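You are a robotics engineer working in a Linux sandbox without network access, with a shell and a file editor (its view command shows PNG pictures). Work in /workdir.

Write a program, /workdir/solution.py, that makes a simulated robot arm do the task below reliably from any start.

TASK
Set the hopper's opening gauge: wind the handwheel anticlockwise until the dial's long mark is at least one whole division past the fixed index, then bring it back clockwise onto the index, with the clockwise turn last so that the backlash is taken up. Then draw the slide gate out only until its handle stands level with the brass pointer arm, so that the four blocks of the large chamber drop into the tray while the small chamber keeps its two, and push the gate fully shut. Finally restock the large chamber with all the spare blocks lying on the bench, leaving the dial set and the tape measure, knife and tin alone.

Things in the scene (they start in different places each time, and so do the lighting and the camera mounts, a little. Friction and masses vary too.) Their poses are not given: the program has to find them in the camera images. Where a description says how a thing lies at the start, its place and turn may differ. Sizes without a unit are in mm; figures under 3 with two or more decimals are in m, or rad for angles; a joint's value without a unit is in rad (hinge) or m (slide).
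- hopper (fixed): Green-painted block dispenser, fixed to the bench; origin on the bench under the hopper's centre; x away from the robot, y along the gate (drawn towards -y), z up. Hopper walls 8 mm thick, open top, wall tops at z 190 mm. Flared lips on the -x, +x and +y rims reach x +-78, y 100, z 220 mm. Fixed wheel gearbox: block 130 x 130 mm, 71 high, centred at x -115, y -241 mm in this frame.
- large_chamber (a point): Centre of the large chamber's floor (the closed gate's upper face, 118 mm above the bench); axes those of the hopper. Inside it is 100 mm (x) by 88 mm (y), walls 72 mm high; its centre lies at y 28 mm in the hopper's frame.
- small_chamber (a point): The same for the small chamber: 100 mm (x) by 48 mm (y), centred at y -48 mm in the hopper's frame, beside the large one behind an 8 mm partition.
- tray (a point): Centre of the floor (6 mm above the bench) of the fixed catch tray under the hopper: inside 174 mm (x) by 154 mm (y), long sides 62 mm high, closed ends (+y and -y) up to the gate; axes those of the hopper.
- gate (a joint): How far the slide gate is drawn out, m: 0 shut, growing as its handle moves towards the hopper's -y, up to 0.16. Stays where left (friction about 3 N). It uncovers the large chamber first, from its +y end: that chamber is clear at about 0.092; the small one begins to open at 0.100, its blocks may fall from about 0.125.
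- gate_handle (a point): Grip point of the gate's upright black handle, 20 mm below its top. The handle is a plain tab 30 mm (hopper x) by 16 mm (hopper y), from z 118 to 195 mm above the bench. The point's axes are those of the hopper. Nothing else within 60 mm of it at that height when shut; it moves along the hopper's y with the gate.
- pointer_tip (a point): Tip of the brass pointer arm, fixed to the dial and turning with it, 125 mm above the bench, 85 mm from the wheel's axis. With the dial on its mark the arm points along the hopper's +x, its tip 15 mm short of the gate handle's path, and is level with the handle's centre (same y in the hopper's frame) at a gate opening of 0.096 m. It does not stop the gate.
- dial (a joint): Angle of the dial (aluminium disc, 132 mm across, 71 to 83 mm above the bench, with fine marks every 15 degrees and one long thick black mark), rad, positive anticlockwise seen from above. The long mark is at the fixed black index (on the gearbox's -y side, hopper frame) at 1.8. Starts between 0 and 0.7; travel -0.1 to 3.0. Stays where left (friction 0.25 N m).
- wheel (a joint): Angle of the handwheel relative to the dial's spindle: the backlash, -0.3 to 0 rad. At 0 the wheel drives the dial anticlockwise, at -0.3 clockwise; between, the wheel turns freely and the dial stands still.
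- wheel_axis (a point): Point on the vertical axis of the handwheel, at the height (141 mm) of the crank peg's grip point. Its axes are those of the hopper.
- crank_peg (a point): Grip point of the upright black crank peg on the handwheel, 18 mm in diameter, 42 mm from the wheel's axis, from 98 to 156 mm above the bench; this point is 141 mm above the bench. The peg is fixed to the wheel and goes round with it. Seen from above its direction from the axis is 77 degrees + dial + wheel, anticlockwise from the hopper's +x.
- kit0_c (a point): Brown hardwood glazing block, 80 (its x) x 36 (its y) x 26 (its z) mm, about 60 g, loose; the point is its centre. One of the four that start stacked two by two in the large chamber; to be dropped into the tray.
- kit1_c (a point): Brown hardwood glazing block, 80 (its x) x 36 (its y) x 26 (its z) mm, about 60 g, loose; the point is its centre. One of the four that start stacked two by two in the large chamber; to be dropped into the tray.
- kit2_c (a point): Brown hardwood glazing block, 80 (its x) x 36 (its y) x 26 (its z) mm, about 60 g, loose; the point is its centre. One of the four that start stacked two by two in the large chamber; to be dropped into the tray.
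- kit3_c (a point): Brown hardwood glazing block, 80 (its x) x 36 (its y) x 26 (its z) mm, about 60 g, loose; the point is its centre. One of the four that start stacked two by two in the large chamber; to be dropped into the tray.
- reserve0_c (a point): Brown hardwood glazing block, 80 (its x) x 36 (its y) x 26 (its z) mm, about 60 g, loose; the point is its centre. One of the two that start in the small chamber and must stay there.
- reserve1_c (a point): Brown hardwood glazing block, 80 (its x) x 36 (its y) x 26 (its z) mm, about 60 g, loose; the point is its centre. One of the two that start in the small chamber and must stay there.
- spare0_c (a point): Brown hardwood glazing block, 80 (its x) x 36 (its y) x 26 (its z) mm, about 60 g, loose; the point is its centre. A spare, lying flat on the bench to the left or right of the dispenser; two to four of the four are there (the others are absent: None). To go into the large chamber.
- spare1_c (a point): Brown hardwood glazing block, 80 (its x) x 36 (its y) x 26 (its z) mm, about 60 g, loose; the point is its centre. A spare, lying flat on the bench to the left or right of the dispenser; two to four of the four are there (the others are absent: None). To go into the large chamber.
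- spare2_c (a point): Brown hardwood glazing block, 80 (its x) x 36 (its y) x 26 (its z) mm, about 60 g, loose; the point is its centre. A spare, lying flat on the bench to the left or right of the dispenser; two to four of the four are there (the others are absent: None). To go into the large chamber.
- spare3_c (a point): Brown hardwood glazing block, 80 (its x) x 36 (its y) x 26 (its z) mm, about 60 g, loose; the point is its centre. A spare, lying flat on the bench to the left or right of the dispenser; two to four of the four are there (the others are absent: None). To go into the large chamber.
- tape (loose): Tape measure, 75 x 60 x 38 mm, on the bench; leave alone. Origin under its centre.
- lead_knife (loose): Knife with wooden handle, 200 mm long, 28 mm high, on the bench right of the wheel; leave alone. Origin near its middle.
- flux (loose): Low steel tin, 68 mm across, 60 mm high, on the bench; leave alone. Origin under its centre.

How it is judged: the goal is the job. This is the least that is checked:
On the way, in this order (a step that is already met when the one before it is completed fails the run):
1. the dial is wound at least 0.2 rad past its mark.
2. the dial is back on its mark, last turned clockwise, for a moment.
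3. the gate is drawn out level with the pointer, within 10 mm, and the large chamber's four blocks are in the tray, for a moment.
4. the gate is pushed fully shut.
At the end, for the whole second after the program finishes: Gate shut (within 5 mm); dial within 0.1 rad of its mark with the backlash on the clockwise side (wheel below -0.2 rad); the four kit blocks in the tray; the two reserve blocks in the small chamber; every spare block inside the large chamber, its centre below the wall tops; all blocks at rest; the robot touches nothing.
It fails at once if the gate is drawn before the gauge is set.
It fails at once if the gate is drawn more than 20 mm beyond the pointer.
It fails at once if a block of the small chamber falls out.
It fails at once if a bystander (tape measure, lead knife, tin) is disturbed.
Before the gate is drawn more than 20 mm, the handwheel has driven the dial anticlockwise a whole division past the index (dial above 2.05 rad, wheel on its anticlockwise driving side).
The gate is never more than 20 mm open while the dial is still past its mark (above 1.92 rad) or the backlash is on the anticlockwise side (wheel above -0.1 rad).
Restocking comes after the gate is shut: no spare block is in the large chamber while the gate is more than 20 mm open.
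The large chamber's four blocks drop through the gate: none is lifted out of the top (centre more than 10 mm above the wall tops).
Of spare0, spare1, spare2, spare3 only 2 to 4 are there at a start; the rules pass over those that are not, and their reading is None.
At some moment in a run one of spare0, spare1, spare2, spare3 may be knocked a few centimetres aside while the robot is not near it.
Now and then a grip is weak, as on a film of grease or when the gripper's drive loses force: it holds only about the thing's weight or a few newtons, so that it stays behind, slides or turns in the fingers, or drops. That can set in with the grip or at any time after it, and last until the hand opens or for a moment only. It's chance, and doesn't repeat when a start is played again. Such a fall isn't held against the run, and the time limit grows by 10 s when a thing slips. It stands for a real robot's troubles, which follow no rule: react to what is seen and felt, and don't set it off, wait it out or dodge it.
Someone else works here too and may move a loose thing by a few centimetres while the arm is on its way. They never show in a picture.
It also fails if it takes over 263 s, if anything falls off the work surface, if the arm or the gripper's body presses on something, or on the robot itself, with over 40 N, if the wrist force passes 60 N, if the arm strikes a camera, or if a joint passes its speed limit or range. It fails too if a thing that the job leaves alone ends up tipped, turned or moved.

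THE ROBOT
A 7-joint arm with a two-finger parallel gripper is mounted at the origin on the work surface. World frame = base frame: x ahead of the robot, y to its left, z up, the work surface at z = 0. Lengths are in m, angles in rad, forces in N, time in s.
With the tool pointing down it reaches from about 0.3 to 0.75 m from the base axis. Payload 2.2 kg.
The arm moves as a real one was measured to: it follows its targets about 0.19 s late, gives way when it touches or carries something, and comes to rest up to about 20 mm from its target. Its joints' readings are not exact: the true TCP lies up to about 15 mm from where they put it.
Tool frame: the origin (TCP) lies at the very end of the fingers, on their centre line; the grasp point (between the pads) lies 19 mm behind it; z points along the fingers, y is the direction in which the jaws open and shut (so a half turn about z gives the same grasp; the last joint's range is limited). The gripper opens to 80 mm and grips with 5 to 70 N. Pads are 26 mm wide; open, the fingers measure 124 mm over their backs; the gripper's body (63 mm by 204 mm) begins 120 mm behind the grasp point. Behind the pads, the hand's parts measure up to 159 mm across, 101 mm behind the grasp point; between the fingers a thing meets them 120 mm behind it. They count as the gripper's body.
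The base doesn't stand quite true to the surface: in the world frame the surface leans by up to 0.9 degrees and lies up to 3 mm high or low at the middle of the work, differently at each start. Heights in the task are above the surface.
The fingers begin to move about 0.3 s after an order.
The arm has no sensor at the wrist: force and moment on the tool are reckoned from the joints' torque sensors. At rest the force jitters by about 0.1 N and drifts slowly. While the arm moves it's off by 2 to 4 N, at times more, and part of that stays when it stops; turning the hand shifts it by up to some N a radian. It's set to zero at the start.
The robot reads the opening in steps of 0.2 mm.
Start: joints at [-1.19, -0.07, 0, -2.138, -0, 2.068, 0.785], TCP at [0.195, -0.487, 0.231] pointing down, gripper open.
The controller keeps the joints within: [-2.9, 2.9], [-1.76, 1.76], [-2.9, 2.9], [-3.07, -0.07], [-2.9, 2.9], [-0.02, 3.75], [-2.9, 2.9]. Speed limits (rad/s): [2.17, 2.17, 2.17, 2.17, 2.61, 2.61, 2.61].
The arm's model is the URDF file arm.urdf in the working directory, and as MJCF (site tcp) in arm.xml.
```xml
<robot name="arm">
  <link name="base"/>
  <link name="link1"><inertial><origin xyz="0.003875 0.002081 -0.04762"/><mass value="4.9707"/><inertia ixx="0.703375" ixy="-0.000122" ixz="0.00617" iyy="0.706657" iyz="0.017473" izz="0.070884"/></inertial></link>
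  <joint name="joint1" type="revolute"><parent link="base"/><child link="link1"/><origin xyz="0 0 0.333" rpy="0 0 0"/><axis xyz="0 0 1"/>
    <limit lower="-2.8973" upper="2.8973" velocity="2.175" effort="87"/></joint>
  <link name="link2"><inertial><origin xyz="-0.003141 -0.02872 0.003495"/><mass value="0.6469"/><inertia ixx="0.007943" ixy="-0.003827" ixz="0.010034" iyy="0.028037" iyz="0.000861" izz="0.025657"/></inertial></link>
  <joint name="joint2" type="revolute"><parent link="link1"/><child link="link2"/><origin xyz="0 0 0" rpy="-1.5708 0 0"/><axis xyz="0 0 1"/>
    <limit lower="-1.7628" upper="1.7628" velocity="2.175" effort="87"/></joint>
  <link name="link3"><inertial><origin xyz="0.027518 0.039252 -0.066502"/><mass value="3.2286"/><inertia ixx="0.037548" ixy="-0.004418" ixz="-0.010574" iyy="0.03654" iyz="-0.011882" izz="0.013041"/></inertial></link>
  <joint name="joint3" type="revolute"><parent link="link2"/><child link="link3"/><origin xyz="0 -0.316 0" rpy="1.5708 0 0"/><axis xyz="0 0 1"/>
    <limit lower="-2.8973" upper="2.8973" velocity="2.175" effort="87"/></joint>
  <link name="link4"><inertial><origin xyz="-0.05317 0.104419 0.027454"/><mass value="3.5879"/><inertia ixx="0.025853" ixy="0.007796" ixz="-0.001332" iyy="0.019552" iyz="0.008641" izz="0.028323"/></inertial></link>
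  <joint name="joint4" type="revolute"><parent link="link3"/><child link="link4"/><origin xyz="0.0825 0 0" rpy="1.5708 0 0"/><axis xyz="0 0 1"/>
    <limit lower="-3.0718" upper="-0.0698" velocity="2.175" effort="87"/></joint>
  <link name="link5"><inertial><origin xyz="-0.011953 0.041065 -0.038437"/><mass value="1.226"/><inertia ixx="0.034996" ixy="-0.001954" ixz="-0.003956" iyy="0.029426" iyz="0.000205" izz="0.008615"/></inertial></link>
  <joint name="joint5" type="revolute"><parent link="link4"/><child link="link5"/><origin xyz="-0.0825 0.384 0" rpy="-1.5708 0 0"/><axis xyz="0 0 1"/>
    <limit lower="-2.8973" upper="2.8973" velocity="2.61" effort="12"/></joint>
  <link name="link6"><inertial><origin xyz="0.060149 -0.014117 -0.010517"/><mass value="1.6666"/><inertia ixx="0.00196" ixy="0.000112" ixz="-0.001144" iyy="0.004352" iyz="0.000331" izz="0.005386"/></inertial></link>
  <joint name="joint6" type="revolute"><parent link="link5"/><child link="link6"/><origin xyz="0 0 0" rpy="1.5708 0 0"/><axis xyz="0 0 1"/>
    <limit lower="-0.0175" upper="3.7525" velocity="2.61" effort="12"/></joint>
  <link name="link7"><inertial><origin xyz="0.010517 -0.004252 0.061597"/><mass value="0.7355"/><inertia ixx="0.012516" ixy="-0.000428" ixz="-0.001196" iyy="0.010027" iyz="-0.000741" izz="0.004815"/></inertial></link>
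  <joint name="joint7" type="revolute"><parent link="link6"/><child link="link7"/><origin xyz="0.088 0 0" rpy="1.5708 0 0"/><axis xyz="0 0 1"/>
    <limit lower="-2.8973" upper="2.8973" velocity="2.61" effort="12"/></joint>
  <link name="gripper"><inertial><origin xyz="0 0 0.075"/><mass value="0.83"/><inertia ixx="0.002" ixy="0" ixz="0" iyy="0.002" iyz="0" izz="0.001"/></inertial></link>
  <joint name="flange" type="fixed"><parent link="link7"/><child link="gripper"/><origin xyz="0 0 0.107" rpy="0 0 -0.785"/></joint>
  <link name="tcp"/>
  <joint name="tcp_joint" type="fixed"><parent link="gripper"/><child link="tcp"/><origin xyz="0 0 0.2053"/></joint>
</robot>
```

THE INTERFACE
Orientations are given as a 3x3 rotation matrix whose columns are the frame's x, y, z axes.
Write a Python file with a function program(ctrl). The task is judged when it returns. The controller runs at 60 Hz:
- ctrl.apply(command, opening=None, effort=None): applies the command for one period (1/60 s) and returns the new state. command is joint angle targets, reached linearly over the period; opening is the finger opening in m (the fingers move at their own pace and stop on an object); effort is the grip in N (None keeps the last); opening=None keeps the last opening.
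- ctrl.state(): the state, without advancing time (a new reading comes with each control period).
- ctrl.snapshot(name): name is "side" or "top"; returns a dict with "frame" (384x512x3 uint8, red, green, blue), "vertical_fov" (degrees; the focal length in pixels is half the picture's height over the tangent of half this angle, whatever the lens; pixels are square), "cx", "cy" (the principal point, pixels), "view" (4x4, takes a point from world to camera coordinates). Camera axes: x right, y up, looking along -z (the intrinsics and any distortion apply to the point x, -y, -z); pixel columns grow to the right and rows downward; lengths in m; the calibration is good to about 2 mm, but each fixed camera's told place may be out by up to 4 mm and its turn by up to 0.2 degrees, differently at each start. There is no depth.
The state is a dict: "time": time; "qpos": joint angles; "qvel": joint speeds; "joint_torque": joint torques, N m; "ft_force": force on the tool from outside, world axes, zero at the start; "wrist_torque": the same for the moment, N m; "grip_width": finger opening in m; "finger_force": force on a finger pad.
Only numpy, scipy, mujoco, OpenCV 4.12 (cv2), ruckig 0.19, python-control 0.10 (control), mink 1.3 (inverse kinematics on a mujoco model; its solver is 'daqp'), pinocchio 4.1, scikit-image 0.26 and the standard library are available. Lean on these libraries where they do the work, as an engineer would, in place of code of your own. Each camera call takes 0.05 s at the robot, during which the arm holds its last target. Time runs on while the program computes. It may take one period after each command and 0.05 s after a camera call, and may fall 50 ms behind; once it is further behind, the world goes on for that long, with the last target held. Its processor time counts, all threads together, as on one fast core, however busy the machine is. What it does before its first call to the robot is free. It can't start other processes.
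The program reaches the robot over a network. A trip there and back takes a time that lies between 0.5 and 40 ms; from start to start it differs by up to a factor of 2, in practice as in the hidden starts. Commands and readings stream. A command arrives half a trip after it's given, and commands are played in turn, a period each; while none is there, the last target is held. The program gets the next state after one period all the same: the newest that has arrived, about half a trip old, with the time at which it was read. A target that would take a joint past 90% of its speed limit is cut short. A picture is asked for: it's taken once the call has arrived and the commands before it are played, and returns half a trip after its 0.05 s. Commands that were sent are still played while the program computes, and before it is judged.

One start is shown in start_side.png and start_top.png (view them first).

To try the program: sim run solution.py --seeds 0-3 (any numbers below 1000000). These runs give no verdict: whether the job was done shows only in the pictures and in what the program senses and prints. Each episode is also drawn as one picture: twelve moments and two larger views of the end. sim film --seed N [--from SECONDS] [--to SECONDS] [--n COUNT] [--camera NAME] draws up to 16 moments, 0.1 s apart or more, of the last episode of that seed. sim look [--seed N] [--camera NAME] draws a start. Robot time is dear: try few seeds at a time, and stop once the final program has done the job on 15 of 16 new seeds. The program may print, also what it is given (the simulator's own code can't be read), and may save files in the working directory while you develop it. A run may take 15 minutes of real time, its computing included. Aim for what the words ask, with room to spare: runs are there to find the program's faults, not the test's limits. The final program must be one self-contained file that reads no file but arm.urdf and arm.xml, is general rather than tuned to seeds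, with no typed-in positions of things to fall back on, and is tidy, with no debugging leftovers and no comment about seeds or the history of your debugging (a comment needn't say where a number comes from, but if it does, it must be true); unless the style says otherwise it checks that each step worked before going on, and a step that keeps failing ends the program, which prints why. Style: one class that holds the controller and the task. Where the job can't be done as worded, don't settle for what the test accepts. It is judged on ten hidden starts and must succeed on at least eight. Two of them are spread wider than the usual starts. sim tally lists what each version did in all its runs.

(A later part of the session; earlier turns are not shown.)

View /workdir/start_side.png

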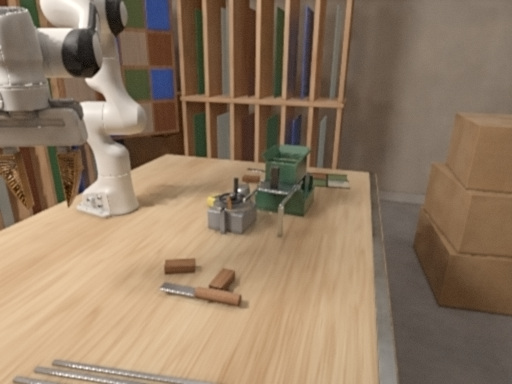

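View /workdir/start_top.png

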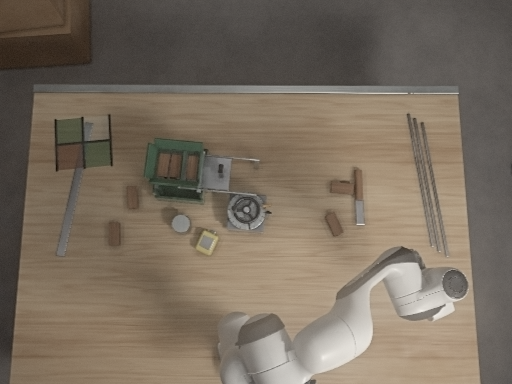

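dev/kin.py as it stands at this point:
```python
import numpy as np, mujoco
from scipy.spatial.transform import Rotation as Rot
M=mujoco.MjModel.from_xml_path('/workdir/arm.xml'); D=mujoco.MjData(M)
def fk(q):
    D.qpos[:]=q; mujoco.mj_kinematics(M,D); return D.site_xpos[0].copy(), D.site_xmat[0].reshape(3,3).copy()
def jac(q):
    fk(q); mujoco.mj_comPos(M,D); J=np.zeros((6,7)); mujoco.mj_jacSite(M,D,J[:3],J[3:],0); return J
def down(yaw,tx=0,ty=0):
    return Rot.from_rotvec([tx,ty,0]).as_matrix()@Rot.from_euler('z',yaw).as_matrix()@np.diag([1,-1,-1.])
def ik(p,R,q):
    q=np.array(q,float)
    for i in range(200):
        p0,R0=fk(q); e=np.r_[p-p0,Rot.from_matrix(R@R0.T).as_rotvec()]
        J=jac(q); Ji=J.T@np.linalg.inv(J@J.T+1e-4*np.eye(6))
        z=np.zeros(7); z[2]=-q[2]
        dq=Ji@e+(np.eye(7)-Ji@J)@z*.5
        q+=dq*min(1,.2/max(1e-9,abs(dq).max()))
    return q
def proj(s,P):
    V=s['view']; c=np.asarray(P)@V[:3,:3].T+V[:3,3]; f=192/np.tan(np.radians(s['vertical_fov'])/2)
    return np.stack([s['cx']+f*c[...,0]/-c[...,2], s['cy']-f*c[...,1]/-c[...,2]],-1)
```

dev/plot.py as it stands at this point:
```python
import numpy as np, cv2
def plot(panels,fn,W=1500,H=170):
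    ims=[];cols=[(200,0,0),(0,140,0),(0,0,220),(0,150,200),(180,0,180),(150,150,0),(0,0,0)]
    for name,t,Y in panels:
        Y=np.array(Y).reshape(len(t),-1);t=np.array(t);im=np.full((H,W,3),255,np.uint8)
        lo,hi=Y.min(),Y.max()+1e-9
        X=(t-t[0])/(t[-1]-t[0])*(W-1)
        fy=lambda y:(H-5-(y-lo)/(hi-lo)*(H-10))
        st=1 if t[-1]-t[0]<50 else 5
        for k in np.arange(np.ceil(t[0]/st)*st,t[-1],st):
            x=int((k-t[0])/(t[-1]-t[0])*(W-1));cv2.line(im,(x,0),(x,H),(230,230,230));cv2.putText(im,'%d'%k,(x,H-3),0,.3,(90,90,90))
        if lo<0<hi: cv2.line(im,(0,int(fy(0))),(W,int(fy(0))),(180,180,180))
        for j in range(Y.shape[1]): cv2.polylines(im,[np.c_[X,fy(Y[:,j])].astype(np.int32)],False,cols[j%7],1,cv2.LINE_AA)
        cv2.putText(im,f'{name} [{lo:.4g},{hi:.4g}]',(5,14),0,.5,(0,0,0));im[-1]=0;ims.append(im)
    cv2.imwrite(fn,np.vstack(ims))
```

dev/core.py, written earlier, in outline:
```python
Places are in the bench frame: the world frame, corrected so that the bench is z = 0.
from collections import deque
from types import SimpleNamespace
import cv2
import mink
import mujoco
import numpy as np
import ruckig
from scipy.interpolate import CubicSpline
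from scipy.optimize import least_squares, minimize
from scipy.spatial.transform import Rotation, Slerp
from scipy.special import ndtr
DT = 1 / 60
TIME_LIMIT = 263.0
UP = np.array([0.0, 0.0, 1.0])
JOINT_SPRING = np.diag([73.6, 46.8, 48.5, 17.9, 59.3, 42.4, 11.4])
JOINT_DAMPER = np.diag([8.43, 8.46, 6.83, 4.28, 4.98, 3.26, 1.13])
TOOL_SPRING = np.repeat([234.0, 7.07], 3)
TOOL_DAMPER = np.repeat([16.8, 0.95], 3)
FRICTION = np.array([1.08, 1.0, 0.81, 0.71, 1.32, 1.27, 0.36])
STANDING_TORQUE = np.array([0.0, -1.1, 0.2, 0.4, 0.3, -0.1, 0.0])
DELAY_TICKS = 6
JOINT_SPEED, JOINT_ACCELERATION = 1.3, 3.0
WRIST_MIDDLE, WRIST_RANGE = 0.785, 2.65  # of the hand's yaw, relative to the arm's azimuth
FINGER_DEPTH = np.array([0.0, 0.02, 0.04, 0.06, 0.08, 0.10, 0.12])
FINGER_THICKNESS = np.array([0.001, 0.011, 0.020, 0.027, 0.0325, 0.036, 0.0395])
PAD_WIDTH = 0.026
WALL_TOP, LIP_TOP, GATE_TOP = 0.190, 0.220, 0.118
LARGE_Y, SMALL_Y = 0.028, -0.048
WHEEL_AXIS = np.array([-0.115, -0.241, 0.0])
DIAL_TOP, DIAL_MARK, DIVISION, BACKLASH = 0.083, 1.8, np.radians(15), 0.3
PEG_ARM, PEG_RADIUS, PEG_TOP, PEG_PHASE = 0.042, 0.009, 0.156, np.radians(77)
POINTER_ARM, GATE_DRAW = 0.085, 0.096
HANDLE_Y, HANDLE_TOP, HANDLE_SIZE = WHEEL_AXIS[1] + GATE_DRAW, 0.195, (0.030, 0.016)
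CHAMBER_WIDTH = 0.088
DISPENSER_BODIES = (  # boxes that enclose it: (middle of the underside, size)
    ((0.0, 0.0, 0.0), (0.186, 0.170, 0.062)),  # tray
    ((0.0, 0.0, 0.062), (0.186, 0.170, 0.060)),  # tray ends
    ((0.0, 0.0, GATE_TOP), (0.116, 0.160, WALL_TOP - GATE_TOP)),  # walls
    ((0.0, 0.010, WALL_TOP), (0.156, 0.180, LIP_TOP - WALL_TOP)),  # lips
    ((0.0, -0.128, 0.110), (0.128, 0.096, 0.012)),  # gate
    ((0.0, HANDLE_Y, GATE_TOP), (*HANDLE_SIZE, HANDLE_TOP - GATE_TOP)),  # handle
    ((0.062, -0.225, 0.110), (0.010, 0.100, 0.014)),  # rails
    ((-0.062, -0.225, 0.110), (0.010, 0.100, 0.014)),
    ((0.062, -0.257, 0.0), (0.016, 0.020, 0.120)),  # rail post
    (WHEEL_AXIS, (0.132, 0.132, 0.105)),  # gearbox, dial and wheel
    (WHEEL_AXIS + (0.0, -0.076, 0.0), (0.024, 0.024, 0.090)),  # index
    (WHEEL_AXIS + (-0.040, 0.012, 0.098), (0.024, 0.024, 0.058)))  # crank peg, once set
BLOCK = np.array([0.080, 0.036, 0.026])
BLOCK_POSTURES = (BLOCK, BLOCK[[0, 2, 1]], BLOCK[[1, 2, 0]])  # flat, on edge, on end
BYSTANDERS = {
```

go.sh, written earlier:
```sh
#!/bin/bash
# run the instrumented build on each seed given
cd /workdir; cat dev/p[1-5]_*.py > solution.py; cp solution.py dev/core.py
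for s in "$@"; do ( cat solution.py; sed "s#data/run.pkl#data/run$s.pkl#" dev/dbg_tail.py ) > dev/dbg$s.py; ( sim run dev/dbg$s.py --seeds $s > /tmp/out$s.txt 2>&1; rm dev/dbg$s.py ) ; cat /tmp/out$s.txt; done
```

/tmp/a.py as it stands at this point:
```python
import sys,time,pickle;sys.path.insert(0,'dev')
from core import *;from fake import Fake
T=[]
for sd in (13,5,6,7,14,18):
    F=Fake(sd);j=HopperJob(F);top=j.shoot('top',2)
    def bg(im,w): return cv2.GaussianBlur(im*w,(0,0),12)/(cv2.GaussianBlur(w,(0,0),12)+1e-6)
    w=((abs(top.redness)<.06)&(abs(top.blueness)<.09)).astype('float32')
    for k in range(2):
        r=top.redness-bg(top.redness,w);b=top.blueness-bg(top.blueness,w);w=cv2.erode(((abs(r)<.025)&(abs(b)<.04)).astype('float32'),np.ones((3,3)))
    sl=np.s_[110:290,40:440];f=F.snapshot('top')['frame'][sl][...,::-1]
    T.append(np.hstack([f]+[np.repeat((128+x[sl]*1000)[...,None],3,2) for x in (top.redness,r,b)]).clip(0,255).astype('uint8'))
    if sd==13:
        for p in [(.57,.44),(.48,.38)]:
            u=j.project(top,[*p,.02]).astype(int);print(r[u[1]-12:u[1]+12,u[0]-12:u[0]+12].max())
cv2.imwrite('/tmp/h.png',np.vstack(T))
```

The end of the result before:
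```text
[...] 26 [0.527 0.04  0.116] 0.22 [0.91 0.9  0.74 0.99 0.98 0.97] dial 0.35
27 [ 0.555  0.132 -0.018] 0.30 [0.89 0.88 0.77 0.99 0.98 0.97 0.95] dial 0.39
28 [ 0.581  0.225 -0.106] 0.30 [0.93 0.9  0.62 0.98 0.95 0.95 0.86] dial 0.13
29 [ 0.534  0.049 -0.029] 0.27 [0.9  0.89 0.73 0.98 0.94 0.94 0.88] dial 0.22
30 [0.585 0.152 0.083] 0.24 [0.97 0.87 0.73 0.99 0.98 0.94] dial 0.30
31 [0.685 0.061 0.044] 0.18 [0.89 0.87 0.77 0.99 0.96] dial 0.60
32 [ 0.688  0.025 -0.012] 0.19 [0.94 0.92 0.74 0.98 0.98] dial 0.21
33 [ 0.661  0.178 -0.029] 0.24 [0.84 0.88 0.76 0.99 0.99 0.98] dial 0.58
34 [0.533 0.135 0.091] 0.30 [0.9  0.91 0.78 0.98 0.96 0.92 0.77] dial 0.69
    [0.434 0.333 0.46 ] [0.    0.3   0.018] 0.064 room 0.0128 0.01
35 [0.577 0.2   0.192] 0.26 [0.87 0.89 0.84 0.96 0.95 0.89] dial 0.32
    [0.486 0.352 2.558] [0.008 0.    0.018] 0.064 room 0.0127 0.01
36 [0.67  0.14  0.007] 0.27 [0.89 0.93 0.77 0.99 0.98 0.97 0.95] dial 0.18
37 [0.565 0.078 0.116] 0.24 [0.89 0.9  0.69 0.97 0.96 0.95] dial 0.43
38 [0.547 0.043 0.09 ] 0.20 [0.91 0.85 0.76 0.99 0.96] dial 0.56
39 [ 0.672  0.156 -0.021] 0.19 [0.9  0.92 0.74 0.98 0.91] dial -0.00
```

```bash
cd /workdir; time dev/go.sh 9; cat > dev/pl.py <<'E'
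import sys;sys.path.insert(0,'dev')
from kin import *;from plot import *;import pickle
L,shots,est=pickle.load(open(f'data/run{sys.argv[1]}.pkl','rb'));a,b=map(float,sys.argv[2:4]);L=L[(L[:,0]>a)&(L[:,0]<b)];t=L[:,0]
P=np.array([fk(q+est[:7])[0] for q in L[:,1:8]])
plot([('xy',t,P[:,:2]),('z',t,P[:,2]),('lag',t,L[:,8:11]),('F',t,L[:,11:14]),('w',t,L[:,14]),('ff',t,L[:,15])],'/tmp/p.png',H=170)
E
python dev/pl.py 9 35 90
```

View /tmp/p.png

```text
seed 9: ran (142.89 s, 1.4 s of it while the program computed)
  peaks (forces smoothed over 0.04 s; joint_speed as a share of its limit): {'wrist_N': 11.79, 'joint_speed': 0.63}; upsets: ['spare0 was moved 22 mm at 15.6 s', 'spare3 knocked at 37.9 s']
  printed:
    [  0.0 s] hopper at [0.565 0.205 0.135], 3 spares
    [ 37.5 s] dial 0.113, wheel -0.07
    [ 53.0 s] crank turned to [2.31 1.52]
    [ 57.7 s] dial 1.839, wheel -0.23
    [ 66.8 s] crank turned to [1.492]
    [ 71.6 s] dial 1.817, wheel -0.28
    [ 71.6 s] gate 1.0 mm open, large chamber 90% covered
    [ 80.7 s] gate drawn 94.4 mm, pointer at 94.5 mm
    [ 84.2 s] gate pushed back to -0.0 mm
    [ 88.7 s] gate 1.0 mm open, large chamber 0% covered
    [ 88.7 s] 3 spares on the bench, 0 placed
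    [ 88.7 s] taking the block at [0.536 0.454 0.349] [0.    0.    0.018] open 0.064 room 0.0436 [0.08  0.036 0.026]
    [105.5 s] 2 spares on the bench, 1 placed
    [105.5 s] taking the block at [ 0.558 -0.324  2.929] [0.    0.    0.018] open 0.064 room 0.0155 [0.08  0.036 0.026]
    [122.6 s] 1 spares on the bench, 2 placed
    [122.6 s] taking the block at [ 0.335 -0.281  0.713] [0.    0.    0.018] open 0.064 room 0.1032 [0.08  0.036 0.026]
    [141.3 s] 0 spares on the bench, 3 placed
    [141.3 s] done
    est [  1.9   1.4   2.9  -6.8  24.   -7.8   0.   -5.6   7.2   0.1 558.7 202.3 132.3   2.    1.    0.4  -0.6   1.9  -2.2   0.4   0.5  -1.1  -0.4   0.9   1.3]
    res [ 0.8  0.3 -0.8  1.4 -0.4 -0.3  1.2  0.2 -0.5 -0.1  0.7  1.1  0.3  0.6  0.6 -0.2  0.1 -0.5 -0.8 -0.2  0.5  0.6 -0.8 -0.7 -0.3 -0.7  0.3  0.2 -0.1]
seed 9 drawn, picture: /workdir/pics/film_46_9.png
1 run

real	2m7.575s
user	0m0.044s
sys	0m0.014s
```

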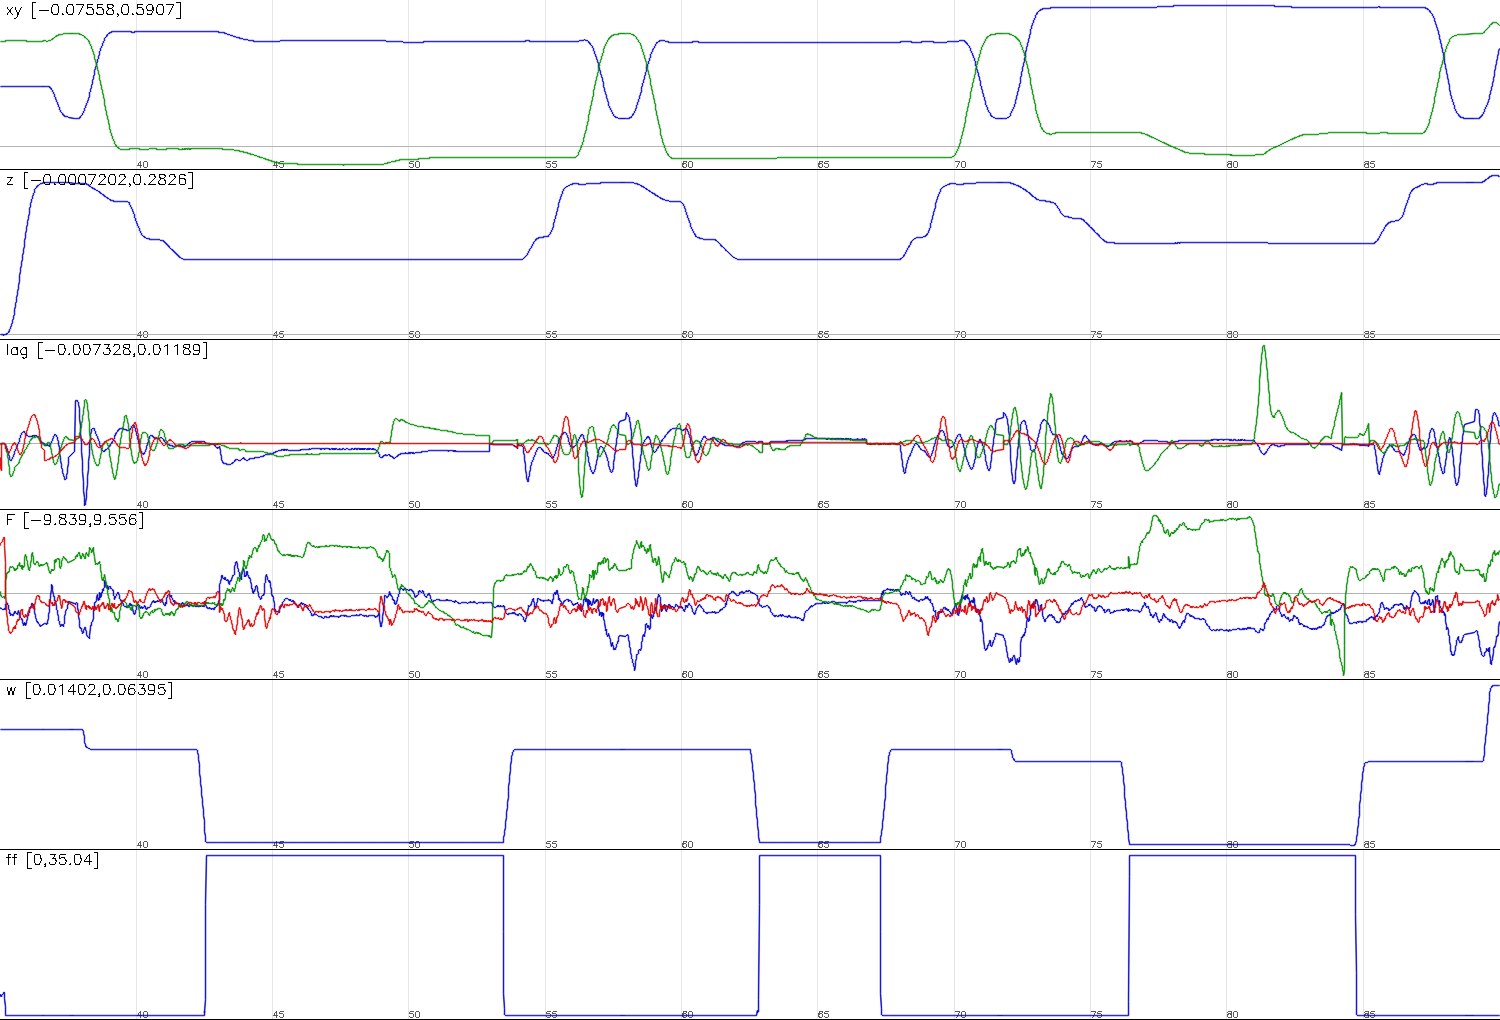

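```bash
cd /workdir; cat > dev/shots.py <<'E'
import sys,pickle;sys.path.insert(0,'dev')
from core import *;from kin import proj
def tiles(sd):
    L,shots,est=pickle.load(open(f'data/run{sd}.pkl','rb'));H=planar(est[HOPPER]);T=[];last=None
    for t,n,q,w,e,r in shots:
        if (t,n)==last or t<36 or (n=='side' and abs(q[0])>1.1):continue
        last=(t,n);c=proj(r,carry(H,[-.04,-.1,.15] if n=='top' else [0,.03,.2]));k=3.2 if n=='top' else 6;A=np.array([[k,0,215-k*c[0]],[0,k,150-k*c[1]]])
        im=cv2.warpAffine(r['frame'][...,::-1].copy(),A,(430,300),flags=cv2.INTER_CUBIC);cv2.putText(im,'%s %.0f'%(sd,t),(5,20),0,.6,(255,255,255));T.append(im)
    return T
if __name__=='__main__':
    T=sum([tiles(s) for s in sys.argv[1:]],[]);n=(len(T)+3)//4;T+=[T[0]*0]*4
    cv2.imwrite('/tmp/h.png',np.vstack([np.hstack(T[i*4:i*4+4]) for i in range(n)]))
E
python dev/shots.py 9
```

View /tmp/h.png

View /workdir/pics/film_46_9.png

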